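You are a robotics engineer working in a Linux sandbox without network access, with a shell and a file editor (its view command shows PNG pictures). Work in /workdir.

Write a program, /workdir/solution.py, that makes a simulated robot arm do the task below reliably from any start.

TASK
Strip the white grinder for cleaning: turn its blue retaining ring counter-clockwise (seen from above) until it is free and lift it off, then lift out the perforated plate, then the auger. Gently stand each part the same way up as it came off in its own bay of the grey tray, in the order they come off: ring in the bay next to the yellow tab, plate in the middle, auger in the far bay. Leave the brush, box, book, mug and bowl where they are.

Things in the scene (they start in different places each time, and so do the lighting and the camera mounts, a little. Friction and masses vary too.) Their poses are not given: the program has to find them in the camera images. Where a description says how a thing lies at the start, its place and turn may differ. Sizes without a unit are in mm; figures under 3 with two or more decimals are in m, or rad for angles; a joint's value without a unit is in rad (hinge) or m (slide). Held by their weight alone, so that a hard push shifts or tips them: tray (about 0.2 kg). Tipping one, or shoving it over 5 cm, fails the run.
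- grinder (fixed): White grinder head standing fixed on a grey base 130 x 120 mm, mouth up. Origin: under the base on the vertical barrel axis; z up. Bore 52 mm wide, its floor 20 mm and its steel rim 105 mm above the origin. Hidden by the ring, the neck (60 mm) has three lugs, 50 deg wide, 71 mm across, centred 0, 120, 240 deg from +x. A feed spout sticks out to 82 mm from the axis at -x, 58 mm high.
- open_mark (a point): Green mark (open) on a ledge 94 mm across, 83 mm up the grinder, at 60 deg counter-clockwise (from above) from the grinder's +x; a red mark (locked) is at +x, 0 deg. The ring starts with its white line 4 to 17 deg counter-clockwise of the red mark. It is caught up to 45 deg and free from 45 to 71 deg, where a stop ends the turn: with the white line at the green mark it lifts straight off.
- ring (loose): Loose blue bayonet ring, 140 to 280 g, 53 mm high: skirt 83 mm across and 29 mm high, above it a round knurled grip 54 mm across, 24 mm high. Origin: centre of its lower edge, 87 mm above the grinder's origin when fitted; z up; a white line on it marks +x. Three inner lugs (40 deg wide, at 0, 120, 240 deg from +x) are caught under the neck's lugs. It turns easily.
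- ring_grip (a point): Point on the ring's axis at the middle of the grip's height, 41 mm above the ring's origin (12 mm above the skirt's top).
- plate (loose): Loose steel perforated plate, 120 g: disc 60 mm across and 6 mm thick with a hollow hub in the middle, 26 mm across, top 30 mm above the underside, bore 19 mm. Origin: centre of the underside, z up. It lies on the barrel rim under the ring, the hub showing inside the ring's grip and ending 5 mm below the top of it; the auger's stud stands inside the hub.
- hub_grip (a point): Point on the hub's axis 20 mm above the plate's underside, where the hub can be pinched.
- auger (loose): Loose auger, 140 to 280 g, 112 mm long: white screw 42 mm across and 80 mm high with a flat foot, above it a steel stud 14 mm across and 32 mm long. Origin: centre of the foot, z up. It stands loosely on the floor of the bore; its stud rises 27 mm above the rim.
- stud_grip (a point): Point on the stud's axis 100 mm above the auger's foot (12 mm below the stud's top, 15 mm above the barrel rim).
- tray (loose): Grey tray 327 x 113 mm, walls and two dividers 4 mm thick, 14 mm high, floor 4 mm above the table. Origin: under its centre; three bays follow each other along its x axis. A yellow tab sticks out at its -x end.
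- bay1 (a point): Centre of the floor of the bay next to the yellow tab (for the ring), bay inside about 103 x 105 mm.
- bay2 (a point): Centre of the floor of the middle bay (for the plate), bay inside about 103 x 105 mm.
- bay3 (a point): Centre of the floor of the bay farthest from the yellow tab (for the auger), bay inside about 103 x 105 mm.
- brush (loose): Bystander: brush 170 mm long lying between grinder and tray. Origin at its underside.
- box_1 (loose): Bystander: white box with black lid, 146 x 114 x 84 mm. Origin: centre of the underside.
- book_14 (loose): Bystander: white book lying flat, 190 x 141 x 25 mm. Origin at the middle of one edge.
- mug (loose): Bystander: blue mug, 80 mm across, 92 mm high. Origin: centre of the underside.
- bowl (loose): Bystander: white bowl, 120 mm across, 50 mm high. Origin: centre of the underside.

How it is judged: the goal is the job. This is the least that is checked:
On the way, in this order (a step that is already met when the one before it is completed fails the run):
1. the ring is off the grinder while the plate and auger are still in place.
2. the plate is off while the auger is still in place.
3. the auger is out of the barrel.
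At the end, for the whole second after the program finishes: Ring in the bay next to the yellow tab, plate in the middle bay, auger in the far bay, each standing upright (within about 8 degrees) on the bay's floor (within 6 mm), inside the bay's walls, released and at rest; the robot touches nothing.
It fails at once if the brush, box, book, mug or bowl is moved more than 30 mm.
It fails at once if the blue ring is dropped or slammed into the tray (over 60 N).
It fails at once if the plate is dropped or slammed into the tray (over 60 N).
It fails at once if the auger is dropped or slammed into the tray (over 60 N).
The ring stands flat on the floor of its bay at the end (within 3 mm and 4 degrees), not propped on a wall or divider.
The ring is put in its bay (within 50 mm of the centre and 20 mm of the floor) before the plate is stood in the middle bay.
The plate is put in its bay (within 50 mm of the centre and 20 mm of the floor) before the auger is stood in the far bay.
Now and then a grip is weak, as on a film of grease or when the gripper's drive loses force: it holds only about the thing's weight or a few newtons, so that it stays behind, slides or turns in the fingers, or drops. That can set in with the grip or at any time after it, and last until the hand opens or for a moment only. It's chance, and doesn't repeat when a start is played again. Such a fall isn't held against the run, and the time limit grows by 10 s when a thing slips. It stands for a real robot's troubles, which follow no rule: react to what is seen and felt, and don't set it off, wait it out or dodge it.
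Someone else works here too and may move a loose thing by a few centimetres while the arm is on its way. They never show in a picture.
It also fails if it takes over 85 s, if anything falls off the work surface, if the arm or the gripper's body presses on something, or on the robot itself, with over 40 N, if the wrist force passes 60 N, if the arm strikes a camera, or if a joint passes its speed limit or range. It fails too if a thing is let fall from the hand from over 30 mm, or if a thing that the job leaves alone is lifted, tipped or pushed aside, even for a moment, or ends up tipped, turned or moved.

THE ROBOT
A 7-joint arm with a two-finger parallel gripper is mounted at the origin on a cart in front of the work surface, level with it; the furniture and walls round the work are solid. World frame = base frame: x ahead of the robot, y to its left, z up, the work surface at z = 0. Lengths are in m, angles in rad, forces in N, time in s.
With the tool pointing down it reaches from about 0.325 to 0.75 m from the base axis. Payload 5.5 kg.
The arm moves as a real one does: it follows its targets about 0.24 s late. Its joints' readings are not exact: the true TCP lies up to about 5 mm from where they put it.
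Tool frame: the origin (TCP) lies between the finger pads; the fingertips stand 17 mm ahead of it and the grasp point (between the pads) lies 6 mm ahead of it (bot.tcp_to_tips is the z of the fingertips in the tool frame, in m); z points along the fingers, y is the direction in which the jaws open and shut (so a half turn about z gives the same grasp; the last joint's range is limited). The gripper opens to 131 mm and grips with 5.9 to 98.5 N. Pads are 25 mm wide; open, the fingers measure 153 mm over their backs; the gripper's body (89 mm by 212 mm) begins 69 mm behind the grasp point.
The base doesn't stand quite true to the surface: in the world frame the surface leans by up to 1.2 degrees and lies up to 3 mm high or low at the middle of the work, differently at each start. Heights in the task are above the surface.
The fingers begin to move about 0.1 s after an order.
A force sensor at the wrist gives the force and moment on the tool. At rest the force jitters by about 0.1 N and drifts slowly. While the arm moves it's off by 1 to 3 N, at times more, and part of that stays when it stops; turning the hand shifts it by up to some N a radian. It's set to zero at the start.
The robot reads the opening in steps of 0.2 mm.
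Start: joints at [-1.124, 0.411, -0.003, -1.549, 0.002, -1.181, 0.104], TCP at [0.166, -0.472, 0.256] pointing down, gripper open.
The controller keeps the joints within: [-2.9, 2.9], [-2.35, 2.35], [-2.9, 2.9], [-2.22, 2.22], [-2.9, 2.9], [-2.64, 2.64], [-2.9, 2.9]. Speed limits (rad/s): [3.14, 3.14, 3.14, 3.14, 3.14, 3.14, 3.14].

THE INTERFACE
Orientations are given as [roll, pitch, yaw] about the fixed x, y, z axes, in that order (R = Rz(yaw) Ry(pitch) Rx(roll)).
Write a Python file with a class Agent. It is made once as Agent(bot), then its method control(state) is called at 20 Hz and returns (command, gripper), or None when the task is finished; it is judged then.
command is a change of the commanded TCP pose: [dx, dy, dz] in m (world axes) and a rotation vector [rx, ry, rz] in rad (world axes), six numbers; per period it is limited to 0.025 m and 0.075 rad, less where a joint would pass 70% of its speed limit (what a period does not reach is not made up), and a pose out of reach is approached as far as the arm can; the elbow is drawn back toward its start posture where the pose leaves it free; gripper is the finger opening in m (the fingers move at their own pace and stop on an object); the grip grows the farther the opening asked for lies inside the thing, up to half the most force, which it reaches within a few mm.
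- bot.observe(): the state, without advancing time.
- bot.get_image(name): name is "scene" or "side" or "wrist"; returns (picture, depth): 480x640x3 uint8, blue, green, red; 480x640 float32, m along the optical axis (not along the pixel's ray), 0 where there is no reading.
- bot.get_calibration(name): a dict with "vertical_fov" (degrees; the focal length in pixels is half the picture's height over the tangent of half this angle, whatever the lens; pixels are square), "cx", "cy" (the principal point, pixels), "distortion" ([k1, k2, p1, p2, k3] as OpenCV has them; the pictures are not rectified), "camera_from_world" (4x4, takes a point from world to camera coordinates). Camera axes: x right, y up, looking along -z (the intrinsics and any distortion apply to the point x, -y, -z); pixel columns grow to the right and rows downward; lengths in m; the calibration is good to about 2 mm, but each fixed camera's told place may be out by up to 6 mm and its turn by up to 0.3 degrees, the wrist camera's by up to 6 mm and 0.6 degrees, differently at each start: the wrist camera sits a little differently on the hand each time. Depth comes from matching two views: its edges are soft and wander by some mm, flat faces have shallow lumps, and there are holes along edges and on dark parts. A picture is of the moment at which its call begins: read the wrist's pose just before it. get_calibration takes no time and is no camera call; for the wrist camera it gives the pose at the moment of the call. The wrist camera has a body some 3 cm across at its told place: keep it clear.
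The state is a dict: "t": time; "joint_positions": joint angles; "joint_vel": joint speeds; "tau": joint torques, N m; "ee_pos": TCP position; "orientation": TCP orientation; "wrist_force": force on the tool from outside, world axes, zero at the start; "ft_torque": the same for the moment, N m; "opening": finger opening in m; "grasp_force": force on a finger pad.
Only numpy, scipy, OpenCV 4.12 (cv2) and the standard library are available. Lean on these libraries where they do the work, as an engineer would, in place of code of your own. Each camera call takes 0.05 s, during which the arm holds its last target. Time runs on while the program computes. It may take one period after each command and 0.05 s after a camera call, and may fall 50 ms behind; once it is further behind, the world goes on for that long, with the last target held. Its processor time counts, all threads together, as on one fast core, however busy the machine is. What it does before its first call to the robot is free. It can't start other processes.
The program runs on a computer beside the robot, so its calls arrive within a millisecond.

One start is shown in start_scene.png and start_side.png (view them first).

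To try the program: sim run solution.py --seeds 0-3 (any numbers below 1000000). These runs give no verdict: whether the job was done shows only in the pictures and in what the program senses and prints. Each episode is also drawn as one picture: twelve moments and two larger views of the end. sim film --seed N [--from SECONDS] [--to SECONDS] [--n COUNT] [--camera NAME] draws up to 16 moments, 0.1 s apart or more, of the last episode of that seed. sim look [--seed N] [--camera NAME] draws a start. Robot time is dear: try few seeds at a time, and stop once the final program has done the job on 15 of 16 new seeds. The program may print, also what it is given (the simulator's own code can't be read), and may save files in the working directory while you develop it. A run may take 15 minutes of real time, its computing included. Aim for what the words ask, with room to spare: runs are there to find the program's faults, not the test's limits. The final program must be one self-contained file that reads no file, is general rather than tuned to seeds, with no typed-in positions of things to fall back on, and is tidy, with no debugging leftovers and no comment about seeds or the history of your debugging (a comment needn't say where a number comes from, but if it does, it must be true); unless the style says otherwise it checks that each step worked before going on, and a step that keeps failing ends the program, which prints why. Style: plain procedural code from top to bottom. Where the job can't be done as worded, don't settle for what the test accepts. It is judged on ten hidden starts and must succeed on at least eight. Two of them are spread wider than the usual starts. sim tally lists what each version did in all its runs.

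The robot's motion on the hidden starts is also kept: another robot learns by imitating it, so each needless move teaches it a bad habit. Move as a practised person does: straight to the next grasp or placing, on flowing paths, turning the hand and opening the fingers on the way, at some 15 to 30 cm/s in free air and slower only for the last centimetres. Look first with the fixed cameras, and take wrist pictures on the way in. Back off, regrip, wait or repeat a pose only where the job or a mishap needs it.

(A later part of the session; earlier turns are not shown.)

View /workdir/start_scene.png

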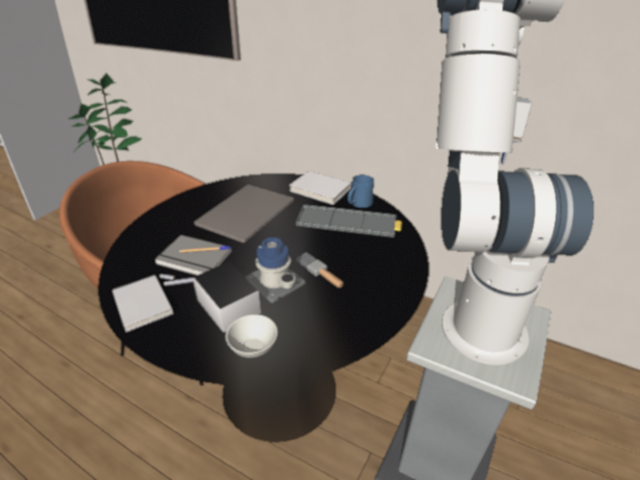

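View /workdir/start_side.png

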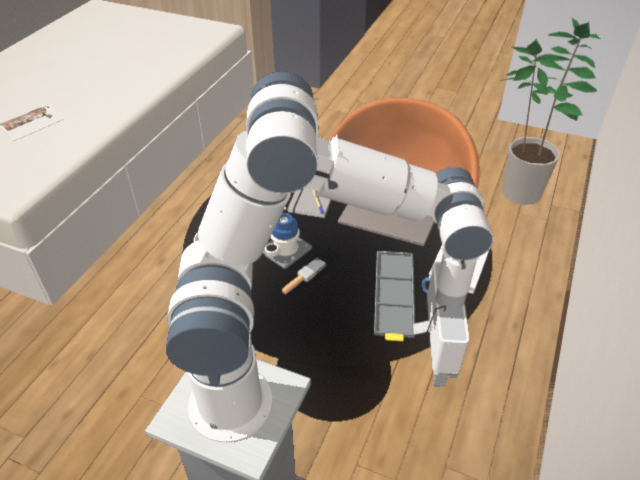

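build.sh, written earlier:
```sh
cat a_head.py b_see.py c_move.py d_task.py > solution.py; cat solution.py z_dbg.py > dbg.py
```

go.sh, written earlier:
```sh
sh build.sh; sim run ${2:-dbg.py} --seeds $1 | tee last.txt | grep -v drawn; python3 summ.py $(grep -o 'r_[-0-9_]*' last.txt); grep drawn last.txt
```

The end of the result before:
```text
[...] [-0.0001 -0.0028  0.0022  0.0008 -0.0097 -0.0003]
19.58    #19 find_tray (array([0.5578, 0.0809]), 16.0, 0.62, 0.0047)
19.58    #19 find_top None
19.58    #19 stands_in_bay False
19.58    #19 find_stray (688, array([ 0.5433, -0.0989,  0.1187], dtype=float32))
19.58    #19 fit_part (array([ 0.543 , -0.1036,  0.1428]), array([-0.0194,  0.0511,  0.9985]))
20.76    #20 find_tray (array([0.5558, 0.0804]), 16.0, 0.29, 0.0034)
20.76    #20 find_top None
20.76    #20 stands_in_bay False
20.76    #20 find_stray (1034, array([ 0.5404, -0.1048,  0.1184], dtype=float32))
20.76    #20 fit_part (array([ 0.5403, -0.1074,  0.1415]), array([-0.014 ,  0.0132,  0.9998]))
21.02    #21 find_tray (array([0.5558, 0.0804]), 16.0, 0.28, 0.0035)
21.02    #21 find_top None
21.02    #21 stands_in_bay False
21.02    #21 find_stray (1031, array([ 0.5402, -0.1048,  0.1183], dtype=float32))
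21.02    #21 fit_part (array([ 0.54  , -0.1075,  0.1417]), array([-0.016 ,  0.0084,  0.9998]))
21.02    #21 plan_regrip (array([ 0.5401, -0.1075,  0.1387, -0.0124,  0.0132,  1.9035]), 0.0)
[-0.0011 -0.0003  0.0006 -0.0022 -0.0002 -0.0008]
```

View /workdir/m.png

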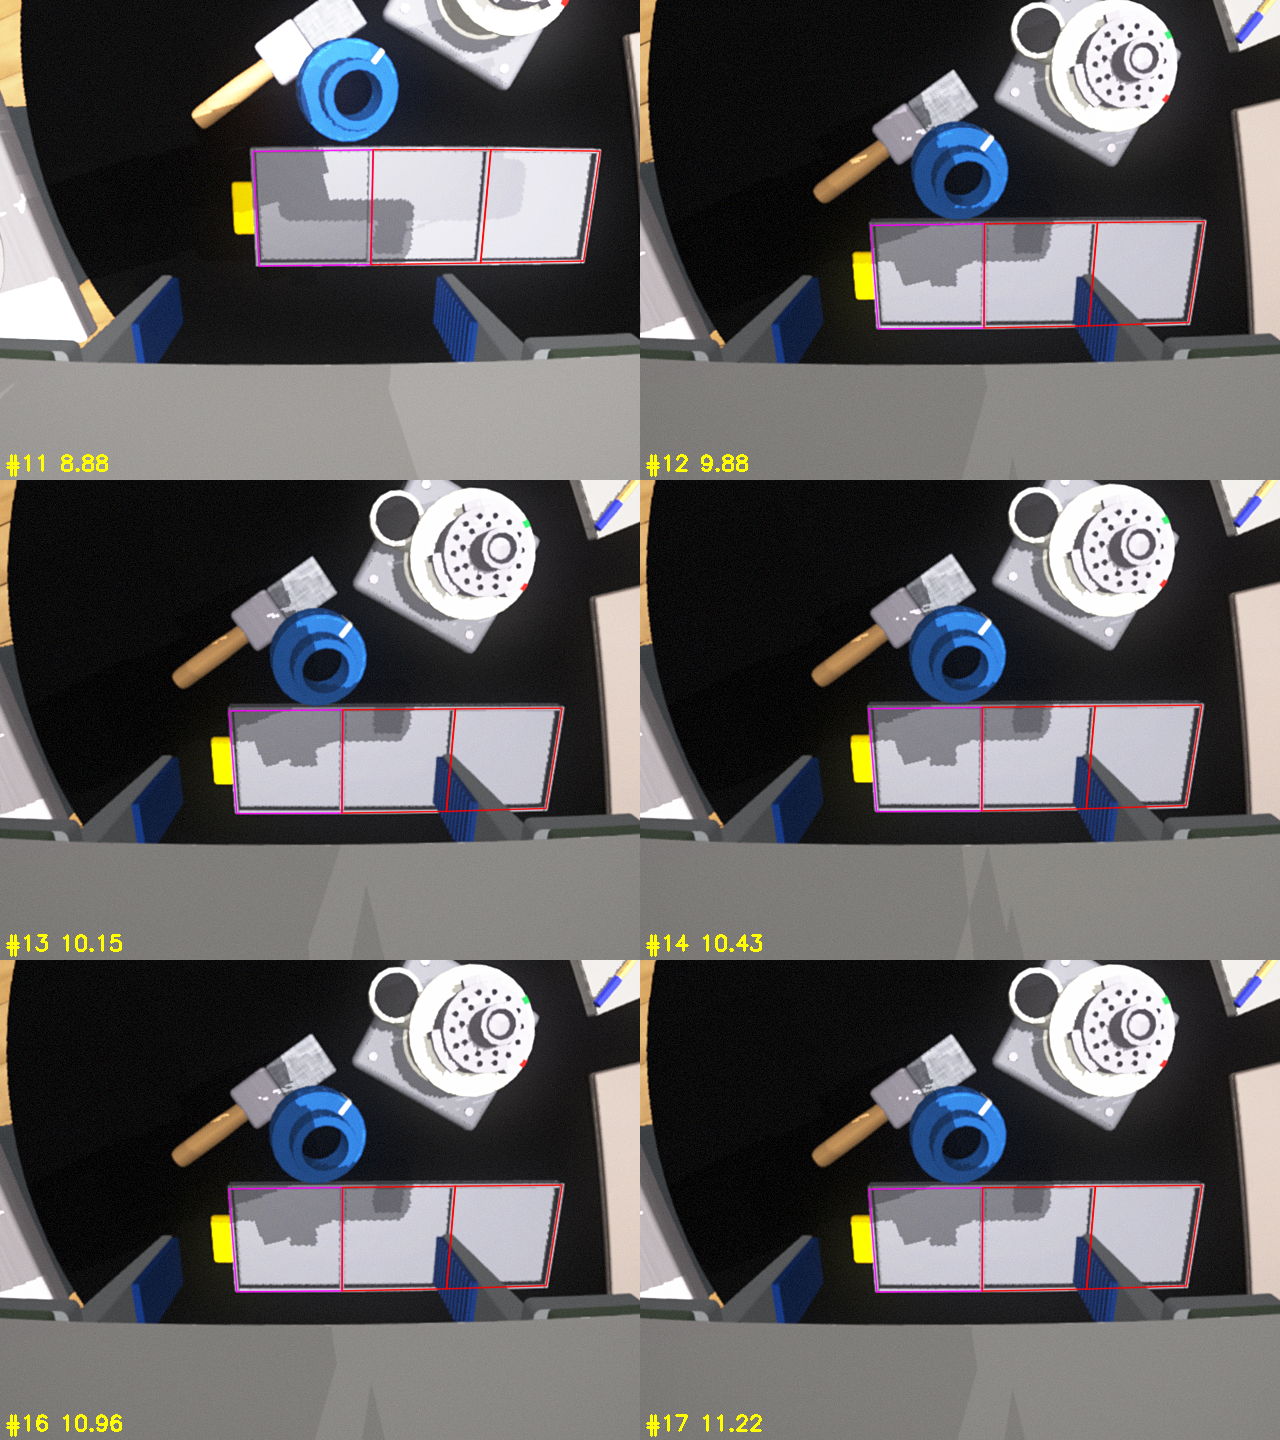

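```bash
cd /workdir; python3 - <<'E'
s=open('b_see.py').read()
a=s.index("def distance_to_part"); 
s=s[:a]+'''def distance_to_part(points, part, top, axis):
    """Signed distance of the points from the part: a stub and a body round a common bore."""
    down = (top - points) @ axis
    out = np.linalg.norm(points - top + down[:, None] * axis, axis=1)
    inner = part.bore / 2 - out if part.bore else -np.inf
    distances = []
    for radius, start in ((part.width / 2, 0), (part.radius, part.stub)):
        across, along = np.maximum(out - radius, inner), np.maximum(start - down, down - part.height)
        distances.append(np.hypot(np.maximum(across, 0), np.maximum(along, 0))
                         + np.minimum(np.maximum(across, along), 0))
    return np.minimum(*distances)


def fit_part(part, heap):
    """Centre of the top face and axis of the part that best explains a heap, or None."""
    points = heap[np.linspace(0, len(heap) - 1, 300).astype(int)].astype(float)
    inside_weight = 0.3 if part is AUGER else 1.0    # the screw is open between its flights

    def misfit(guess):
        length = np.linalg.norm(guess[3:])
        distance = distance_to_part(points, part, guess[:3], guess[3:] / length)
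        return np.r_[np.where(distance < 0, inside_weight, 1) * distance, 0.01 * (length - 1)]

    def refine(start, steps):
        return least_squares(misfit, start, loss="soft_l1", f_scale=0.001, max_nfev=steps,
                             x_scale=[0.03] * 3 + [1] * 3)

    centre, fits = heap.mean(0), []
    for lean, count in ((0, 1), (0.45, 5), (1.57, 6), (2.3, 3), (np.pi, 1)):
        for angle in np.arange(count) * 2 * np.pi / count:
            axis = np.r_[np.sin(lean) * heading(angle), np.cos(lean)]
            fits.append(refine(np.r_[centre + axis * np.percentile((heap - centre) @ axis, 95), axis], 10))
    best = min((refine(fit.x, 40) for fit in sorted(fits, key=lambda fit: fit.cost)[:3]), key=lambda fit: fit.cost)
    if np.percentile(abs(best.fun), 75) > 0.002:
        return None
    top, axis = best.x[:3], best.x[3:] / np.linalg.norm(best.x[3:])
    along = (heap - top) @ axis
    on_stub = (along > -part.stub / 2) & (distance_to_part(heap, part, top, axis) < 0.002)
    return top + (np.percentile(along[on_stub], 90) * axis if on_stub.sum() > 20 else 0), axis

'''
s=s.replace('''    return min(heaps, key=lambda heap: np.linalg.norm(heap[:, :2].mean(0) - near), default=None)
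''','''    heap = min(heaps, key=lambda heap: np.linalg.norm(heap[:, :2].mean(0) - near), default=None)
    if heap is not None and part is PLATE:
        # The disc is lower than the tray's walls, so it is gathered from round the hub.
        low = raised_points(view, ground + 0.003)
        disc = (low[:, 2] < ground + TRAY_RIM + 0.005) & (np.hypot(*(low - heap.mean(0))[:, :2].T) < 0.024)
        heap = np.vstack([heap, low[disc]])
    return heap
''')
open('b_see.py','w').write(s)
s=open('d_task.py').read()
s=s.replace("fit_part(view, part, heap)","fit_part(part, heap)")
s=s.replace('''        if fit and before and''','''        if fit and fit[1][2] > 0.98 and np.linalg.norm(fit[0] - seated_top(world.grinder, part)) < 0.005:
            return "grinder"
        if fit and before and''')
open('d_task.py','w').write(s)
E
sh build.sh; sed -i 's/fit_part,w,part,h/fit_part,part,h/' t5.py; python3 t5.py
cat > t6.py <<'E'
from ld import *
import sys
exec(open('solution.py').read())
np.set_printoptions(precision=4,suppress=True)
L,P,r=load(sys.argv[1]); part=PARTS[int(sys.argv[2])]
me=r.mount_error; r.mount_error=np.zeros(3)
cl=np.vstack([raised_points(pic(r,*P[i]),.016) for i in (0,1)]); r.mount_error=me
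g=[e[3] for e in L['ev'] if e[2]=='find_top' and e[3] is not None][3]
for i in map(int,sys.argv[3:]):
    tray=[e[3] for e in L['ev'] if e[2]=='find_tray' and e[3] and e[1]<=i][-1]
    W=Record(grinder=Record(xy=g[:2],z=g[2]-.14),tray=tray,clutter=cl[cl[:,2]<.097])
    w=pic(r,*P[i]); h=find_stray(w,W,part,w.pose[:2]); f=None if h is None else T(fit_part,part,h)
    print(i,None if h is None else (len(h),h.mean(0)),f,f and np.percentile(abs(distance_to_part(h,part,*f)),[50,75,90]))
    if f:
        r.pose=w.pose
        try: print('   ',plan_regrip(r,W,part,w,*f))
        except GiveUp as e: print('   ',e)
E
python3 t6.py r_621_65 0 11 12 13 14 15 16 17 18 19;  python3 t6.py r_538_-105 1 19 20 21
```

```text
[raised_points 15ms] [raised_points 10ms] 17396
[find_stray 15ms] [fit_part 162ms] ring [0.3821 0.2271 0.0644] 4568 (array([0.3815, 0.2256, 0.0646]), array([-0.0019,  0.0037,  1.    ])) True
[find_stray 23ms] [fit_part 151ms] plate [0.491  0.2202 0.0415] 1785 (array([0.4916, 0.2219, 0.0417]), array([0.0004, 0.0036, 1.    ])) True
[find_stray 15ms] [fit_part 133ms] auger [0.5962 0.2098 0.124 ] 1508 (array([0.5965, 0.2075, 0.1243]), array([0.0098, 0.0335, 0.9994])) True
[raised_points 12ms] [raised_points 11ms] 16265
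[find_stray 11ms] [fit_part 160ms] ring [ 0.4141 -0.2631  0.0631] 4608 (array([ 0.4149, -0.2643,  0.0633]), array([-0.0023,  0.016 ,  0.9999])) True
[find_stray 18ms] [fit_part 164ms] plate [ 0.5234 -0.2472  0.0407] 1850 (array([ 0.523 , -0.2451,  0.0408]), array([0.0065, 0.0102, 0.9999])) True
[find_stray 9ms] [fit_part 138ms] auger [ 0.6261 -0.2287  0.1233] 1511 (array([ 0.6268, -0.2305,  0.1236]), array([-0.0086,  0.0371,  0.9993])) True
[raised_points 11ms] [raised_points 10ms] 19394
[find_stray 15ms] [fit_part 186ms] ring [ 0.4621 -0.0559  0.067 ] 4047 (array([ 0.4616, -0.0573,  0.0672]), array([-0.0066,  0.005 ,  1.    ])) True
[find_stray 22ms] [fit_part 168ms] plate [ 0.5579 -0.0962  0.0444] 1620 (array([ 0.5571, -0.0978,  0.0445]), array([-0.0093,  0.009 ,  0.9999])) True
[find_stray 12ms] [fit_part 99ms] auger [ 0.659  -0.1331  0.1271] 1421 (array([ 0.6588, -0.1349,  0.1274]), array([0.0187, 0.0398, 0.999 ])) True
[raised_points 10ms] [raised_points 9ms] 15735
[find_stray 12ms] [fit_part 214ms] ring [0.389  0.1938 0.0572] 4667 (array([0.3888, 0.1922, 0.0575]), array([ 0.0015, -0.0007,  1.    ])) True
[find_stray 14ms] [fit_part 107ms] plate [0.4929 0.1621 0.0342] 1857 (array([0.4938, 0.164 , 0.0343]), array([ 0.0013, -0.014 ,  0.9999])) True
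[find_stray 7ms] [fit_part 130ms] auger [0.5971 0.1329 0.1165] 1599 (array([0.5966, 0.1304, 0.1167]), array([0.011 , 0.0185, 0.9998])) True
[fit_part 140ms] 11 (1386, array([0.4849, 0.0139, 0.0468], dtype=float32)) (array([0.4931, 0.0058, 0.0608]), array([ 0.1406, -0.2066,  0.9683])) [0.0007 0.0011 0.0015]
    (array([ 0.4931,  0.0058,  0.0608,  0.19  , -0.1674,  1.3118]), 0.0)
[fit_part 134ms] 12 (1276, array([0.4891, 0.0189, 0.0475], dtype=float32)) (array([0.494 , 0.0054, 0.061 ]), array([ 0.1402, -0.2049,  0.9687])) [0.0005 0.0009 0.0013]
    (array([ 0.494 ,  0.0054,  0.061 ,  0.1893, -0.1657,  1.3109]), 0.0)
[fit_part 113ms] 13 (1256, array([0.4898, 0.0194, 0.0477], dtype=float32)) (array([0.4938, 0.0055, 0.0612]), array([ 0.1394, -0.2064,  0.9685])) [0.0006 0.001  0.0014]
    (array([ 0.4938,  0.0055,  0.0612,  0.1888, -0.1675,  1.3111]), 0.0)
[fit_part 112ms] 14 (1271, array([0.4895, 0.019 , 0.0476], dtype=float32)) (array([0.4942, 0.0056, 0.0609]), array([ 0.1404, -0.204 ,  0.9689])) [0.0005 0.0009 0.0013]
    (array([ 0.4942,  0.0056,  0.0609,  0.1891, -0.1648,  1.3114]), 0.0)
[fit_part 110ms] 15 (1236, array([0.4893, 0.0196, 0.0475], dtype=float32)) (array([0.4944, 0.0053, 0.0611]), array([ 0.1412, -0.2102,  0.9674])) [0.0006 0.001  0.0014]
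    (array([ 0.4944,  0.0053,  0.0611,  0.1917, -0.1707,  1.3107]), 0.0)
[fit_part 111ms] 16 (1254, array([0.4893, 0.0191, 0.0474], dtype=float32)) (array([0.4942, 0.0055, 0.0611]), array([ 0.1365, -0.207 ,  0.9688])) [0.0006 0.001  0.0014]
    (array([ 0.4942,  0.0055,  0.0611,  0.1861, -0.1687,  1.311 ]), 0.0)
[fit_part 109ms] 17 (1263, array([0.4897, 0.0187, 0.0476], dtype=float32)) (array([0.4945, 0.0056, 0.0611]), array([ 0.1417, -0.2041,  0.9687])) [0.0006 0.001  0.0013]
    (array([ 0.4945,  0.0056,  0.0611,  0.1904, -0.1646,  1.3113]), 0.0)
[fit_part 121ms] 18 (1249, array([0.4902, 0.0181, 0.0475], dtype=float32)) (array([0.4951, 0.0051, 0.0611]), array([ 0.1458, -0.1929,  0.9703])) [0.0005 0.0009 0.0013]
    (array([ 0.4951,  0.0051,  0.0611,  0.1917, -0.1522,  1.3104]), 0.0)
[fit_part 110ms] 19 (1263, array([0.4905, 0.0178, 0.0471], dtype=float32)) (array([0.4953, 0.0053, 0.061 ]), array([ 0.1461, -0.1974,  0.9694])) [0.0006 0.001  0.0015]
    (array([ 0.4953,  0.0053,  0.061 ,  0.1932, -0.1567,  1.3107]), 0.0)
[fit_part 122ms] 19 (688, array([ 0.5433, -0.0989,  0.1187], dtype=float32)) (array([ 0.5428, -0.1074,  0.1429]), array([-0.008 ,  0.0178,  0.9998])) [0.0009 0.0014 0.0019]
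    there is no room for the hand round the fallen plate
[fit_part 106ms] 20 (1034, array([ 0.5404, -0.1048,  0.1184], dtype=float32)) (array([ 0.54  , -0.1076,  0.1416]), array([-0.0112,  0.0125,  0.9999])) [0.0007 0.0011 0.0015]
    there is no room for the hand round the fallen plate
[fit_part 107ms] 21 (1031, array([ 0.5402, -0.1048,  0.1183], dtype=float32)) (array([ 0.5391, -0.1054,  0.1417]), array([-0.0162,  0.0171,  0.9997])) [0.0008 0.0013 0.0017]
    there is no room for the hand round the fallen plate
```

```bash
cd /workdir; python3 - <<'E'
s=open('d_task.py').read()
s=s.replace("fingers = (abs(x) < 0.015) & (abs(y) < (part.width + CLEARANCE) / 2 + 0.012) & (z < TIPS)",
"outward = abs(y) - part.width / 2\n        fingers = (abs(x) < 0.015) & (outward > 0) & (outward < CLEARANCE / 2 + 0.012) & (z < TIPS)")
open('d_task.py','w').write(s)
E
sh build.sh
(cat dbg.py; echo "FAULTS=[('ring','carry_to_bay',.10,.3),('plate','carry_to_bay',.08,.25),('auger','carry_to_bay',.06,.25)]"; cat inj.py) > injA.py; sh go.sh 4 injA.py
```

```text
seed 4: ran (30.76 s, 1.01 s of it while the program computed)
  peaks (forces smoothed over 0.04 s; joint_speed as a share of its limit): {'wrist_N': 7.18, 'joint_speed': 0.38}
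  printed:
    inject ring carry_to_bay 7.13
    ring: it slipped out of the fingers
    ring: stands in its bay at 14.9 s
    inject plate carry_to_bay 18.61
    plate: it slipped out of the fingers
    plate: stands in its bay at 20.3 s
    inject auger carry_to_bay 24.01
    auger: it slipped out of the fingers
    Stopped: the auger can't be found at rest
    log r_621_65 t 29.41
1 run
r_621_65 reac@0.3:3 clos@4.2:1 unlo@4.6:4 lift@5.9:5 carr@6.3:5 open@7.7:2 look@7.9:2 pick@9.3:2 clos@12.0:4 lift@12.3:5 carr@12.9:4 let_@14.5:5 open@14.6:4 stan@14.7:1 reac@15.0:2 clos@17.2:3 lift@17.6:7 carr@17.9:5 open@19.1:1 look@19.3:3 reac@20.4:2 clos@22.3:2 lift@22.7:7 carr@23.4:4 open@24.6:2 look@24.8:3
   angles [[-15, 20], [-16, 19], [-18, 18], [-19, 18], [-20, 18], [11, 18]]
   tray 535,-107,-16(0.47) 539,-106,-14(0.27) 539,-106,-14(0.45) 537,-105,-14(0.62) 537,-105,-14(0.62) 537,-105,-14(0.32) 537,-105,-14(0.48) 537,-105,-14(0.40) None 539,-106,-14(0.33) 537,-107,-14(0.62) 539,-108,-14(0.28) 538,-110,-14(0.47) 536,-109,-14(0.59) 538,-110,-14(0.51) 538,-110,-14(0.51) 538,-110,-14(0.51) 538,-110,-14(0.51) 538,-110,-14(0.51) 538,-110,-14(0.51) 538,-110,-14(0.51)
   hand [-3.3, None, -0.6, -0.6, -0.6, -1.0, -0.9, -3.6, None]
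   tops 618,65,140.2 620,65,140.3 621,66,140.2 622,66,140.2 623,66,140.1 448,-68,64.8 447,-68,64.6 433,-79,55.8 621,67,134.9 621,67,135.1 622,67,135.0 537,-110,32.8 621,66,132.1 622,67,132.4 None None None None None None None None
seed 4 drawn, picture: /workdir/pics/film_18_4.png
```

```bash
cd /workdir; python3 show.py r_621_65 24 31 0 | grep -v 'find_top\|stands\|find_tray'; python3 show.py r_621_65 4.5 6.3 2;  python3 t4.py r_621_65 10 11 26 27 28 32
```

View /workdir/m.png

```text
25.56    #27 find_stray (777, array([ 0.6859, -0.0354,  0.0309], dtype=float32))
25.56    #27 fit_part None
26.54    #28 find_stray (734, array([ 0.6893, -0.0362,  0.0313], dtype=float32))
26.54    #28 fit_part None
27.13    #29 find_stray (714, array([ 0.6896, -0.0379,  0.0314], dtype=float32))
27.13    #29 fit_part None
27.65    #30 find_stray (739, array([ 0.6892, -0.0366,  0.0313], dtype=float32))
27.65    #30 fit_part None
28.18    #31 find_stray (728, array([ 0.6894, -0.0366,  0.0311], dtype=float32))
28.18    #31 fit_part None
28.43    #32 find_stray (721, array([ 0.6895, -0.0375,  0.0312], dtype=float32))
28.43    #32 fit_part None
28.71    #33 find_stray (721, array([ 0.6895, -0.0379,  0.0315], dtype=float32))
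28.71    #33 fit_part None
29.13    #34 find_stray (732, array([ 0.6894, -0.037 ,  0.0315], dtype=float32))
29.13    #34 fit_part None
[ 0.0005 -0.0034  0.0025 -0.001  -0.0068 -0.0007]
 4.58 unlock_ p 622.2   65.4  138.1  -0.8 e   0.6    0.2    2.0 F   0.2    0.2   -1.3 Tz 0.01 o 52.9 sq 49
 4.68 unlock_ p 622.7   65.6  138.2  -0.8 e   0.0    0.1    1.9 F   0.7   -0.2   -1.4 Tz-0.02 o 52.9 sq 40
 4.78 unlock_ p 623.1   65.7  138.3  -0.5 e  -0.3   -0.1    1.8 F   0.5   -0.2   -2.1 Tz 0.00 o 52.9 sq 36
 4.88 unlock_ p 623.2   65.8  138.4   0.7 e  -0.5   -0.2    1.8 F   0.6    0.2   -2.4 Tz-0.00 o 52.9 sq 36
 4.98 unlock_ p 623.2   65.7  138.4   3.1 e  -0.5   -0.0    1.7 F   0.1    0.0   -2.6 Tz-0.00 o 52.9 sq 36
 5.08 unlock_ p 623.4   66.1  138.4   6.4 e  -0.7   -0.4    1.7 F  -1.1    1.1   -0.6 Tz-0.01 o 52.9 sq 36
 5.18 unlock_ p 624.1   66.1  138.0  10.4 e  -1.4   -0.5    2.1 F  -0.7    0.1    3.3 Tz-0.03 o 52.9 sq 36
 5.28 unlock_ p 624.3   66.4  136.9  14.8 e  -1.6   -0.7    3.2 F   0.6    0.4    4.0 Tz-0.01 o 52.9 sq 36
 5.38 unlock_ p 623.9   66.2  136.0  19.2 e  -1.1   -0.6    4.2 F  -0.7    0.1    3.5 Tz-0.02 o 52.9 sq 36
 5.48 unlock_ p 623.7   66.1  136.0  23.7 e  -1.0   -0.5    4.3 F   0.2   -0.7    2.4 Tz-0.02 o 52.9 sq 36
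 5.58 unlock_ p 623.6   66.0  136.1  28.1 e  -0.9   -0.4    4.3 F   0.1    0.4    2.8 Tz-0.01 o 52.9 sq 36
 5.68 unlock_ p 623.6   66.0  136.1  31.7 e  -0.8   -0.3    4.3 F   0.1   -0.2    2.5 Tz-0.02 o 52.9 sq 36
 5.78 unlock_ p 623.6   65.9  136.1  34.1 e  -0.8   -0.3    4.3 F  -0.2   -0.6    2.3 Tz-0.02 o 52.9 sq 36
 5.78    #8 find_ring_angles [11.0, 18.0]
 5.93 lift    p 623.5   66.0  136.2  35.9 e  -0.8   -0.4    5.8 F   0.1   -0.4   -1.1 Tz-0.00 o 52.9 sq 36
 6.03 lift    p 623.6   66.0  136.9  36.4 e  -0.9   -0.4   14.3 F   0.9   -0.2   -3.1 Tz 0.01 o 52.9 sq 36
 6.13 lift    p 622.4   65.8  139.3  36.6 e   0.4   -0.1   29.5 F   0.4    0.2   -4.7 Tz 0.00 o 52.9 sq 36
 6.23 lift    p 622.3   65.4  149.1  36.6 e   0.5    0.2   39.5 F   0.3   -0.0   -3.8 Tz 0.00 o 52.9 sq 36
[ 0.0005 -0.0034  0.0025 -0.001  -0.0068 -0.0007]
```

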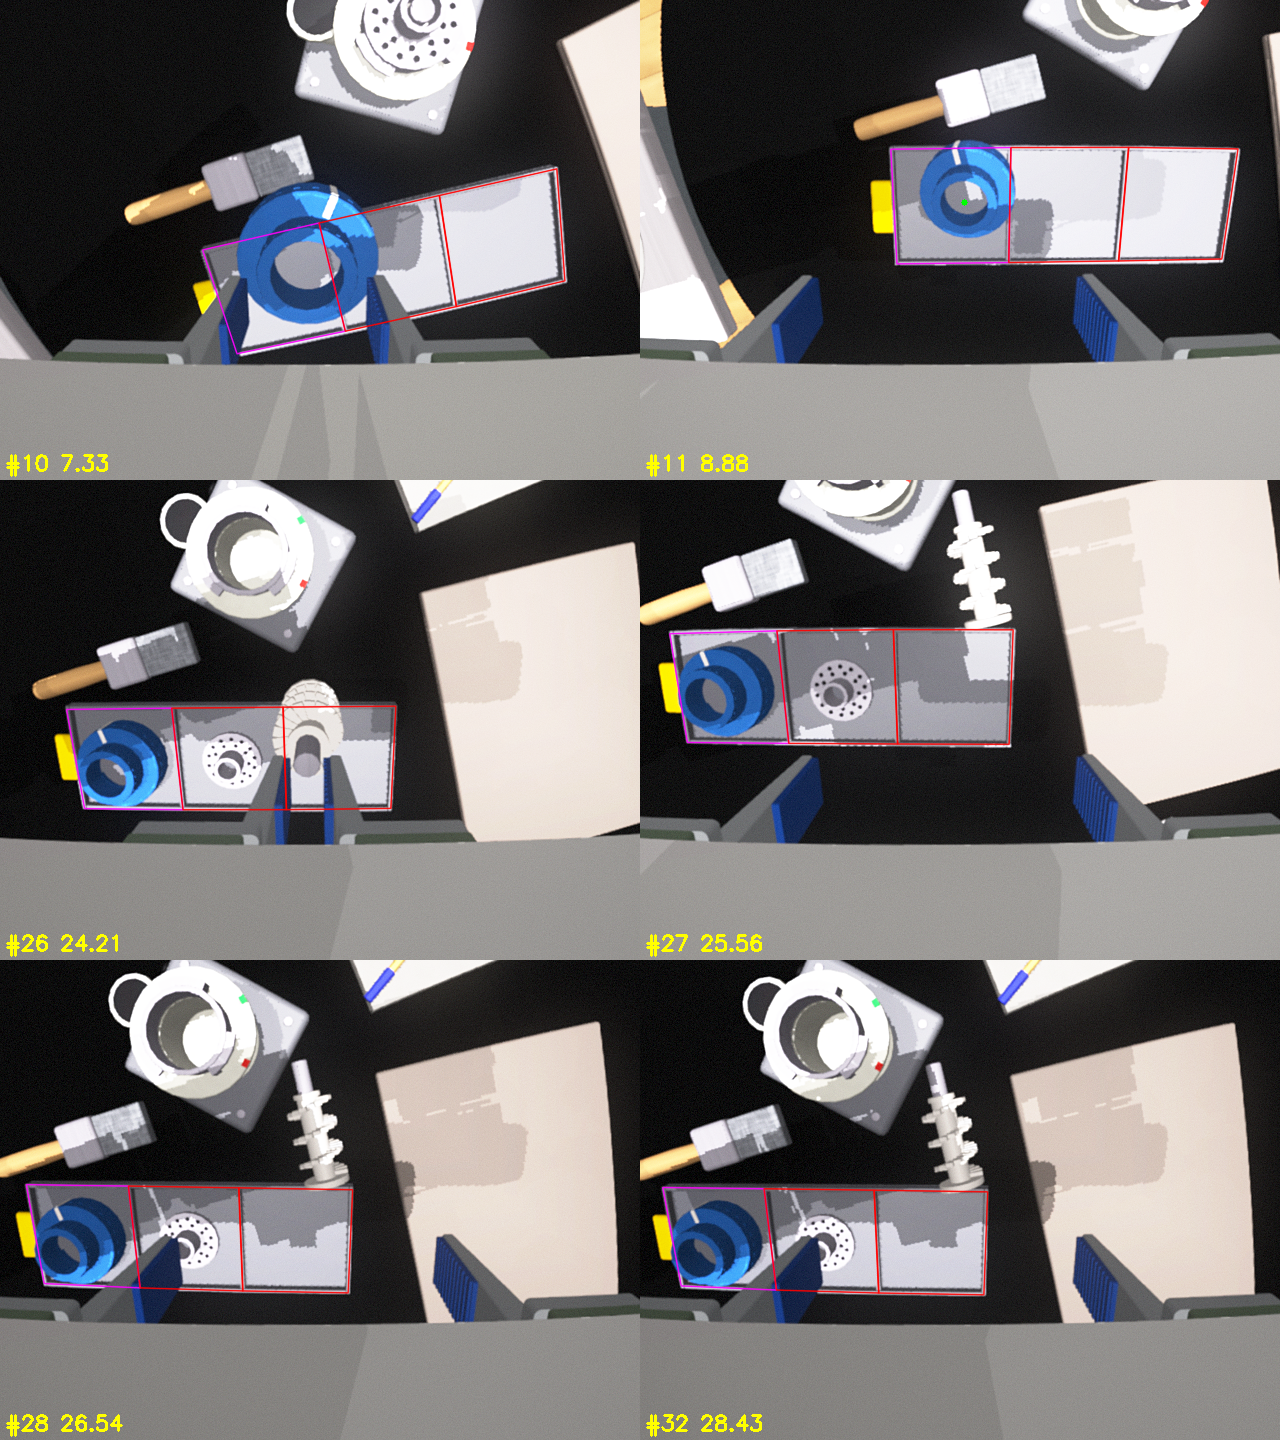

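```bash
cd /workdir; python3 - <<'E'
s=open('b_see.py').read()
s=s.replace('''    inside_weight = 0.3 if part is AUGER else 1.0    # the screw is open between its flights
''','''    core = Record(**{**vars(part), "radius": AUGER_CORE}) if part is AUGER else part
''')
s=s.replace('''        distance = distance_to_part(points, part, guess[:3], guess[3:] / length)
        return np.r_[np.where(distance < 0, inside_weight, 1) * distance, 0.01 * (length - 1)]
''','''        outer, inner = (distance_to_part(points, shape, guess[:3], guess[3:] / length) for shape in (part, core))
        on_flight = np.maximum(np.minimum(-outer, inner), 0)
        return np.r_[np.maximum(outer, 0) + np.minimum(inner, 0) + 0.2 * on_flight, 0.01 * (length - 1)]
''')
open('b_see.py','w').write(s)
s=open('a_head.py').read()
s=s.replace("PARTS = (RING, PLATE, AUGER)\n","PARTS = (RING, PLATE, AUGER)\nAUGER_CORE = 0.010    # radius of the shaft between the flights\n")
open('a_head.py','w').write(s)
E
sh build.sh; python3 t6.py r_621_65 2 27 28 29 30 31 32; python3 t5.py | grep auger; mkdir -p keep; cp data/r_621_65.* keep/; sh go.sh 10-17
```

```text
[fit_part 273ms] 27 (774, array([ 0.686 , -0.0356,  0.0309], dtype=float32)) (array([0.6854, 0.0243, 0.0206]), array([-0.0053,  1.    ,  0.0002])) [0.0059 0.0103 0.0112]
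    there is no room for the hand round the fallen auger
[fit_part 227ms] 28 (732, array([ 0.6893, -0.0364,  0.0313], dtype=float32)) (array([0.6871, 0.0242, 0.021 ]), array([0.0029, 1.    , 0.0001])) [0.0045 0.0103 0.0112]
    there is no room for the hand round the fallen auger
[fit_part 214ms] 29 (714, array([ 0.6896, -0.0379,  0.0314], dtype=float32)) (array([0.6879, 0.0241, 0.0205]), array([ 0.0101,  0.9999, -0.0091])) [0.0044 0.0103 0.0112]
    there is no room for the hand round the fallen auger
[fit_part 217ms] 30 (740, array([ 0.6892, -0.0365,  0.0313], dtype=float32)) (array([0.6867, 0.0238, 0.021 ]), array([-0.0023,  1.    , -0.0015])) [0.0048 0.0102 0.0111]
    there is no room for the hand round the fallen auger
[fit_part 199ms] 31 (728, array([ 0.6894, -0.0366,  0.0311], dtype=float32)) (array([0.6866, 0.0239, 0.0207]), array([ 0.0006,  1.    , -0.0051])) [0.0044 0.0102 0.0111]
    there is no room for the hand round the fallen auger
[fit_part 198ms] 32 (714, array([ 0.6896, -0.0382,  0.0313], dtype=float32)) (array([0.6875, 0.024 , 0.0206]), array([ 0.0082,  0.9999, -0.0059])) [0.0048 0.0102 0.011 ]
    there is no room for the hand round the fallen auger
[find_stray 15ms] [fit_part 256ms] auger [0.5962 0.2098 0.124 ] 1508 (array([0.5943, 0.2251, 0.0127]), array([-0.0227,  0.2916, -0.9563])) True
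[find_stray 10ms] [fit_part 247ms] auger [ 0.6261 -0.2287  0.1233] 1511 (array([ 0.6263, -0.2307,  0.1236]), array([-0.0109,  0.0177,  0.9998])) True
[find_stray 18ms] [fit_part 264ms] auger [ 0.659  -0.1331  0.1271] 1421 (array([ 0.6578, -0.1358,  0.1273]), array([-0.0107, -0.0005,  0.9999])) True
[find_stray 13ms] [fit_part 241ms] auger [0.5971 0.1329 0.1165] 1599 (array([0.5959, 0.1305, 0.1167]), array([-0.0092,  0.0066,  0.9999])) True
seed 10: ran (29.87 s, 0.12 s of it while the program computed)
  peaks (forces smoothed over 0.04 s; joint_speed as a share of its limit): {'wrist_N': 27.37, 'joint_speed': 0.35}
  printed:
    ring: stands in its bay at 10.8 s
    plate: stands in its bay at 19.5 s
    auger: stands in its bay at 28.5 s
    log r_488_159 t 28.52
seed 11: ran (25.49 s, 0.29 s of it while the program computed)
  peaks (forces smoothed over 0.04 s; joint_speed as a share of its limit): {'wrist_N': 30.73, 'joint_speed': 0.42}
  printed:
    ring: stands in its bay at 9.2 s
    plate: stands in its bay at 16.0 s
    auger: stands in its bay at 24.1 s
    log r_435_51 t 24.08
seed 12: ran (27.59 s, 0.29 s of it while the program computed)
  peaks (forces smoothed over 0.04 s; joint_speed as a share of its limit): {'wrist_N': 20.67, 'joint_speed': 0.24}
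  printed:
    ring: stands in its bay at 9.6 s
    plate: stands in its bay at 17.8 s
    auger: stands in its bay at 26.2 s
    log r_555_-200 t 26.18
seed 13: ran (25.39 s, 0.24 s of it while the program computed)
  peaks (forces smoothed over 0.04 s; joint_speed as a share of its limit): {'wrist_N': 14.39, 'joint_speed': 0.24}; upsets: ['tray was moved 32 mm at 6.2 s']
  printed:
    ring: stands in its bay at 8.8 s
    plate: stands in its bay at 16.1 s
    auger: stands in its bay at 24.0 s
    log r_423_-180 t 23.97
seed 14: ran (28.11 s, 0.21 s of it while the program computed)
  peaks (forces smoothed over 0.04 s; joint_speed as a share of its limit): {'wrist_N': 16.93, 'joint_speed': 0.24}
  printed:
    ring: stands in its bay at 9.4 s
    plate: it slipped out of the fingers
    plate: stands in its bay at 19.2 s
    auger: stands in its bay at 26.8 s
    log r_628_-117 t 26.76
seed 15: ran (29.05 s, 0.25 s of it while the program computed)
  peaks (forces smoothed over 0.04 s; joint_speed as a share of its limit): {'wrist_N': 24.38, 'joint_speed': 0.36}
  printed:
    ring: stands in its bay at 10.8 s
    plate: stands in its bay at 18.7 s
    auger: stands in its bay at 27.7 s
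    log r_544_185 t 27.7
seed 16: ran (28.46 s, 0.21 s of it while the program computed)
  peaks (forces smoothed over 0.04 s; joint_speed as a share of its limit): {'wrist_N': 20.94, 'joint_speed': 0.32}; upsets: ['tray was moved 20 mm at 6.3 s']
  printed:
    ring: stands in its bay at 8.9 s
    plate: it slipped out of the fingers
    plate: stands in its bay at 18.6 s
    auger: stands in its bay at 27.1 s
    log r_447_-159 t 27.11
seed 17: ran (29.62 s, 0.22 s of it while the program computed)
  peaks (forces smoothed over 0.04 s; joint_speed as a share of its limit): {'wrist_N': 25.84, 'joint_speed': 0.26}
  printed:
    ring: stands in its bay at 10.9 s
    plate: stands in its bay at 19.4 s
    auger: stands in its bay at 28.3 s
    log r_565_125 t 28.27
8 run
r_488_159 reac@0.3:2 clos@4.2:2 unlo@4.5:29 lift@6.0:5 carr@6.4:5 let_@10.3:14 open@10.5:6 stan@10.7:1 reac@10.9:4 clos@14.1:5 lift@14.4:9 carr@14.8:4 let_@18.9:17 open@19.2:18 stan@19.4:2 reac@19.6:3 clos@22.8:8 lift@23.1:7 carr@23.8:4 let_@27.4:15 open@27.7:16 stan@27.9:1
   angles [[-14, 28], [-16, 26], [-17, 26], [-19, 25], [-19, 25], [26, 25]]
   tray 510,-275,16(0.37) None 518,-294,17(0.35) 515,-292,16(0.52) 515,-292,16(0.57) 515,-292,16(0.47) 515,-292,16(0.40) None 517,-292,17(0.37) 516,-294,17(0.54) 516,-294,17(0.55) 516,-294,17(0.49) 517,-292,16(0.37) 517,-292,17(0.25) 516,-296,17(0.44) 516,-296,17(0.52) 516,-296,17(0.47) 516,-296,17(0.43)
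   hand [-2.3, -2.3, -2.3, -2.2, -2.3, -2.3, -1.8, -2.0, -1.8, -1.5, -1.6, -1.6, -4.8, -4.7, -4.5, -4.6, -4.6]
   tops 484,158,143.1 486,159,142.8 487,159,142.5 487,160,142.4 488,160,142.4 408,-320,60.9 485,160,137.1 486,161,137.3 513,-296,37.9 485,160,134.3 486,161,134.6 618,-268,120.5
r_435_51 reac@0.4:3 clos@3.8:2 unlo@4.2:33 lift@5.4:3 carr@5.8:9 let_@8.7:24 open@8.9:7 stan@9.1:1 reac@9.3:3 clos@11.6:5 lift@11.9:10 carr@12.3:4 let_@15.7:10 open@15.8:11 stan@15.9:1 reac@16.1:3 clos@18.7:5 lift@19.1:9 carr@19.8:4 let_@23.2:8 open@23.3:11 stan@23.4:3
   angles [[-14, None], [-16, None], [-17, None], [-20, 12], [-21, 12], [10, 12]]
   tray 504,-238,-18(0.38) 514,-233,-17(0.34) 515,-233,-17(0.43) 516,-232,-17(0.50) 512,-230,-17(0.52) 510,-230,-18(0.44) 517,-230,-18(0.25) 514,-233,-17(0.44) 512,-232,-17(0.54) 512,-232,-17(0.54) 512,-230,-17(0.44) 515,-234,-17(0.41) 514,-233,-17(0.49) 512,-232,-16(0.54) 512,-232,-16(0.49) 512,-232,-16(0.44)
   hand [-1.1, -1.2, -1.1, -1.1, -1.1, -0.9, -1.0, -0.7, -1.1, -1.1, -4.1, -3.9, -4.0, -4.0, -4.0]
   tops 429,44,142.4 431,45,143.2 432,46,143.8 433,47,144.2 433,47,144.2 406,-192,61.1 432,48,138.9 433,49,139.0 513,-233,38.9 433,48,135.9 433,49,136.3 615,-262,122.2
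r_555_-200 reac@0.4:3 clos@3.4:2 unlo@3.7:22 lift@5.0:4 carr@5.5:7 let_@9.2:18 open@9.4:2 stan@9.5:0 reac@9.7:2 clos@12.8:2 lift@13.2:6 carr@13.5:5 let_@17.2:16 open@17.5:11 stan@17.7:1 reac@17.9:3 clos@20.9:3 lift@21.2:8 carr@21.9:4 let_@25.3:9 open@25.4:9 stan@25.5:3
   angles [[-6, 30], [-7, 29], [-10, 28], [-10, 28], [-10, 29], [26, 29]]
   tray 524,202,-18(0.51) 528,201,-18(0.51) 528,203,-18(0.66) 528,203,-18(0.58) 528,203,-18(0.51) 528,203,-18(0.41) 526,202,-17(0.39) 528,201,-17(0.65) 528,201,-17(0.57) 528,203,-17(0.54) 528,203,-17(0.41) 527,199,-17(0.29) 528,201,-17(0.56) 528,201,-17(0.57) 528,201,-17(0.47) 528,201,-17(0.43)
   hand [-1.0, -1.0, -1.0, -1.0, -1.0, -2.2, -2.2, -2.0, -2.3, -2.0, -4.7, -4.8, -4.7, -4.5, -4.7]
   tops 561,-211,138.9 562,-210,138.8 564,-210,138.6 564,-210,138.7 565,-210,138.8 424,234,57.0 563,-209,133.9 563,-209,133.7 528,202,33.9 561,-208,131.1 561,-208,130.9 631,168,116.2
r_423_-180 reac@0.4:2 clos@3.0:2 unlo@3.4:3 lift@4.8:4 carr@5.3:4 let_@8.4:13 open@8.6:4 stan@8.7:1 reac@8.9:3 clos@11.5:4 lift@11.8:7 carr@12.2:5 let_@15.6:15 open@15.9:13 stan@16.0:1 reac@16.2:3 clos@19.0:2 lift@19.3:6 carr@20.0:4 let_@23.1:8 open@23.2:8 stan@23.3:2
   angles [[-2, 39], [-5, 37], [-6, 37], [-7, 36], [32, 36]]
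   tray 540,133,-22(0.50) 531,107,-22(0.57) 531,107,-22(0.62) 531,107,-22(0.55) 529,108,-22(0.47) 529,108,-22(0.39) 528,106,-22(0.39) 531,107,-22(0.65) 531,107,-22(0.57) 531,107,-22(0.55) 531,107,-22(0.44) 528,106,-22(0.42) 530,105,-22(0.63) 530,105,-22(0.57) 530,105,-22(0.47) 530,105,-22(0.44)
   hand [-2.6, -2.6, -2.5, -2.6, -2.6, -1.4, -1.8, -1.6, -1.6, -1.5, -1.5, -1.5, -1.4, -1.4, -1.4]
   tops 427,-180,139.4 429,-179,140.2 430,-178,140.5 430,-177,140.7 429,148,58.2 430,-176,135.5 430,-176,135.6 529,107,35.1 431,-175,132.5 430,-176,132.8 430,-176,132.6 629,64,117.3
r_628_-117 reac@0.4:3 clos@3.8:3 unlo@4.2:4 lift@5.5:5 carr@6.0:5 let_@9.1:5 open@9.2:2 stan@9.3:0 reac@9.5:2 clos@12.2:2 lift@12.5:3 carr@12.9:4 open@13.0:1 look@13.2:1 reac@13.6:2 clos@14.7:1 lift@15.0:5 carr@15.4:6 let_@18.6:19 open@18.9:10 stan@19.1:1 reac@19.3:3 clos@21.8:3 lift@22.2:8 carr@22.9:4 let_@25.9:9 open@26.0:9 stan@26.1:2
   angles [[58, None], [58, 99], [58, 98], [59, 99], [95, 99]]
   tray 517,157,10(0.50) 517,149,10(0.52) 518,151,10(0.62) 518,151,10(0.52) 518,151,10(0.48) 518,151,10(0.39) 517,149,10(0.37) 517,149,10(0.60) 519,149,10(0.52) 519,149,10(0.49) 519,149,10(0.43) 515,148,10(0.35) 517,149,10(0.56) 517,149,10(0.51) 519,147,10(0.44) 519,147,11(0.41)
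   hand [-3.9, -3.9, -3.9, -4.0, -3.9, -1.6, -1.8, -1.9, -1.9, -1.9, -4.3, -4.4, -4.4, -4.4, -4.3]
   tops None 631,-119,146.0 632,-119,145.9 632,-119,146.0 633,-119,146.0 407,128,61.9 631,-118,141.0 632,-118,140.9 632,-119,141.0 630,-119,140.8 630,-119,140.9 629,-119,140.9 517,149,39.0 632,-118,138.2 631,-118,138.2 625,166,121.9
r_544_185 reac@0.5:3 clos@4.6:2 unlo@5.0:25 lift@6.3:3 carr@6.8:3 let_@10.2:19 open@10.5:6 stan@10.7:1 reac@10.8:2 clos@13.7:2 lift@14.1:4 carr@14.4:5 let_@18.1:16 open@18.4:15 stan@18.6:2 reac@18.8:2 clos@21.6:5 lift@22.0:4 carr@22.7:7 let_@26.6:13 open@26.9:14 stan@27.1:2
   angles [[-20, None], [-22, None], [-24, 18], [-26, 16], [-28, 15], [14, 14]]
   tray 511,-177,-8(0.38) 522,-171,-7(0.29) 525,-169,-7(0.32) 521,-169,-7(0.49) 519,-168,-7(0.48) 515,-168,-8(0.39) None 521,-169,-6(0.30) 518,-170,-6(0.41) 519,-168,-6(0.45) 521,-169,-6(0.39) 527,-167,-6(0.35) None None 515,-170,-6(0.39) 515,-170,-6(0.42) 516,-170,-6(0.40) 516,-170,-6(0.36)
   hand [-1.7, -1.6, -1.6, -1.6, -1.7, -1.5, -1.6, -1.5, -1.9, -1.7, -1.6, -4.7, -4.7, -4.7, -4.7, -4.8, -4.7]
   tops 545,189,149.4 546,189,149.0 548,190,148.9 549,190,148.9 549,190,149.0 405,-151,67.1 548,191,143.3 548,191,143.8 526,-167,44.4 548,191,140.4 548,191,141.0 621,-182,127.3
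r_447_-159 reac@0.4:3 clos@3.2:2 unlo@3.5:21 lift@4.8:8 carr@5.2:4 let_@8.4:21 open@8.6:4 stan@8.8:1 reac@9.0:3 clos@11.6:4 lift@11.9:6 carr@12.3:2 open@12.4:1 look@12.6:1 reac@13.0:2 clos@13.9:3 lift@14.2:5 carr@14.6:3 let_@18.2:11 open@18.3:8 stan@18.5:1 reac@18.7:3 clos@21.5:2 lift@21.9:10 carr@22.6:5 let_@26.2:7 open@26.3:7 stan@26.5:2
   angles [[15, 47], [14, 46], [12, 45], [11, 45], [10, 44], [43, 45]]
   tray 499,199,16(0.45) 496,201,17(0.27) 520,199,17(0.52) 524,199,16(0.44) 524,199,17(0.45) 518,197,16(0.37) 517,196,16(0.32) 520,198,17(0.34) 520,198,17(0.53) 520,198,17(0.47) 521,196,17(0.41) 522,198,17(0.36) 519,197,17(0.53) 519,197,17(0.53) 519,195,17(0.48) 519,195,17(0.40) 519,195,18(0.35)
   hand [-1.4, -1.4, -1.5, -1.4, -1.4, -1.4, -1.3, -1.5, -1.4, -1.3, -1.2, -4.2, -4.2, -4.3, -4.1, -4.2]
   tops 444,-154,150.8 446,-153,151.2 447,-152,151.6 448,-151,151.8 448,-151,151.8 411,168,67.4 447,-150,146.8 447,-150,146.7 446,-150,146.6 446,-151,146.7 445,-150,146.6 520,199,44.6 446,-149,144.1 444,-150,143.8 444,-150,143.7 622,229,127.7
r_565_125 reac@0.4:4 clos@4.5:2 unlo@4.8:28 lift@6.3:3 carr@6.7:5 let_@10.5:14 open@10.7:6 stan@10.8:1 reac@11.0:3 clos@14.2:2 lift@14.6:4 carr@14.9:5 let_@18.8:17 open@19.1:16 stan@19.3:1 reac@19.5:3 clos@23.0:1 lift@23.3:5 carr@24.0:4 let_@27.4:10 open@27.5:10 stan@27.6:2
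   angles [[8, 50], [6, 48], [4, 46], [2, 47], [2, 47], [44, 47]]
   tray 498,-243,6(0.38) None 496,-265,5(0.36) 496,-265,5(0.53) 494,-265,6(0.55) 492,-265,5(0.45) 492,-265,5(0.38) None 494,-263,6(0.34) 494,-265,6(0.54) 494,-265,6(0.55) 494,-265,6(0.50) 494,-265,6(0.35) 494,-263,6(0.25) 494,-265,6(0.45) 494,-265,6(0.54) 494,-265,6(0.45) 494,-265,6(0.43)
   hand [-1.1, -1.1, -1.1, -1.1, -1.1, -1.0, -1.6, -1.3, -1.6, -1.4, -1.9, -1.8, -5.5, -5.5, -5.3, -5.3, -5.2]
   tops 581,130,142.5 582,131,142.9 583,133,143.4 584,134,143.5 584,134,143.6 384,-274,59.9 583,134,138.6 583,135,138.5 492,-267,37.4 583,134,135.6 584,135,135.6 600,-257,120.4
seed 10 drawn, picture: /workdir/pics/film_26_10.png
seed 11 drawn, picture: /workdir/pics/film_26_11.png
seed 12 drawn, picture: /workdir/pics/film_26_12.png
seed 13 drawn, picture: /workdir/pics/film_26_13.png
seed 14 drawn, picture: /workdir/pics/film_26_14.png
seed 15 drawn, picture: /workdir/pics/film_26_15.png
seed 16 drawn, picture: /workdir/pics/film_26_16.png
seed 17 drawn, picture: /workdir/pics/film_26_17.png
```

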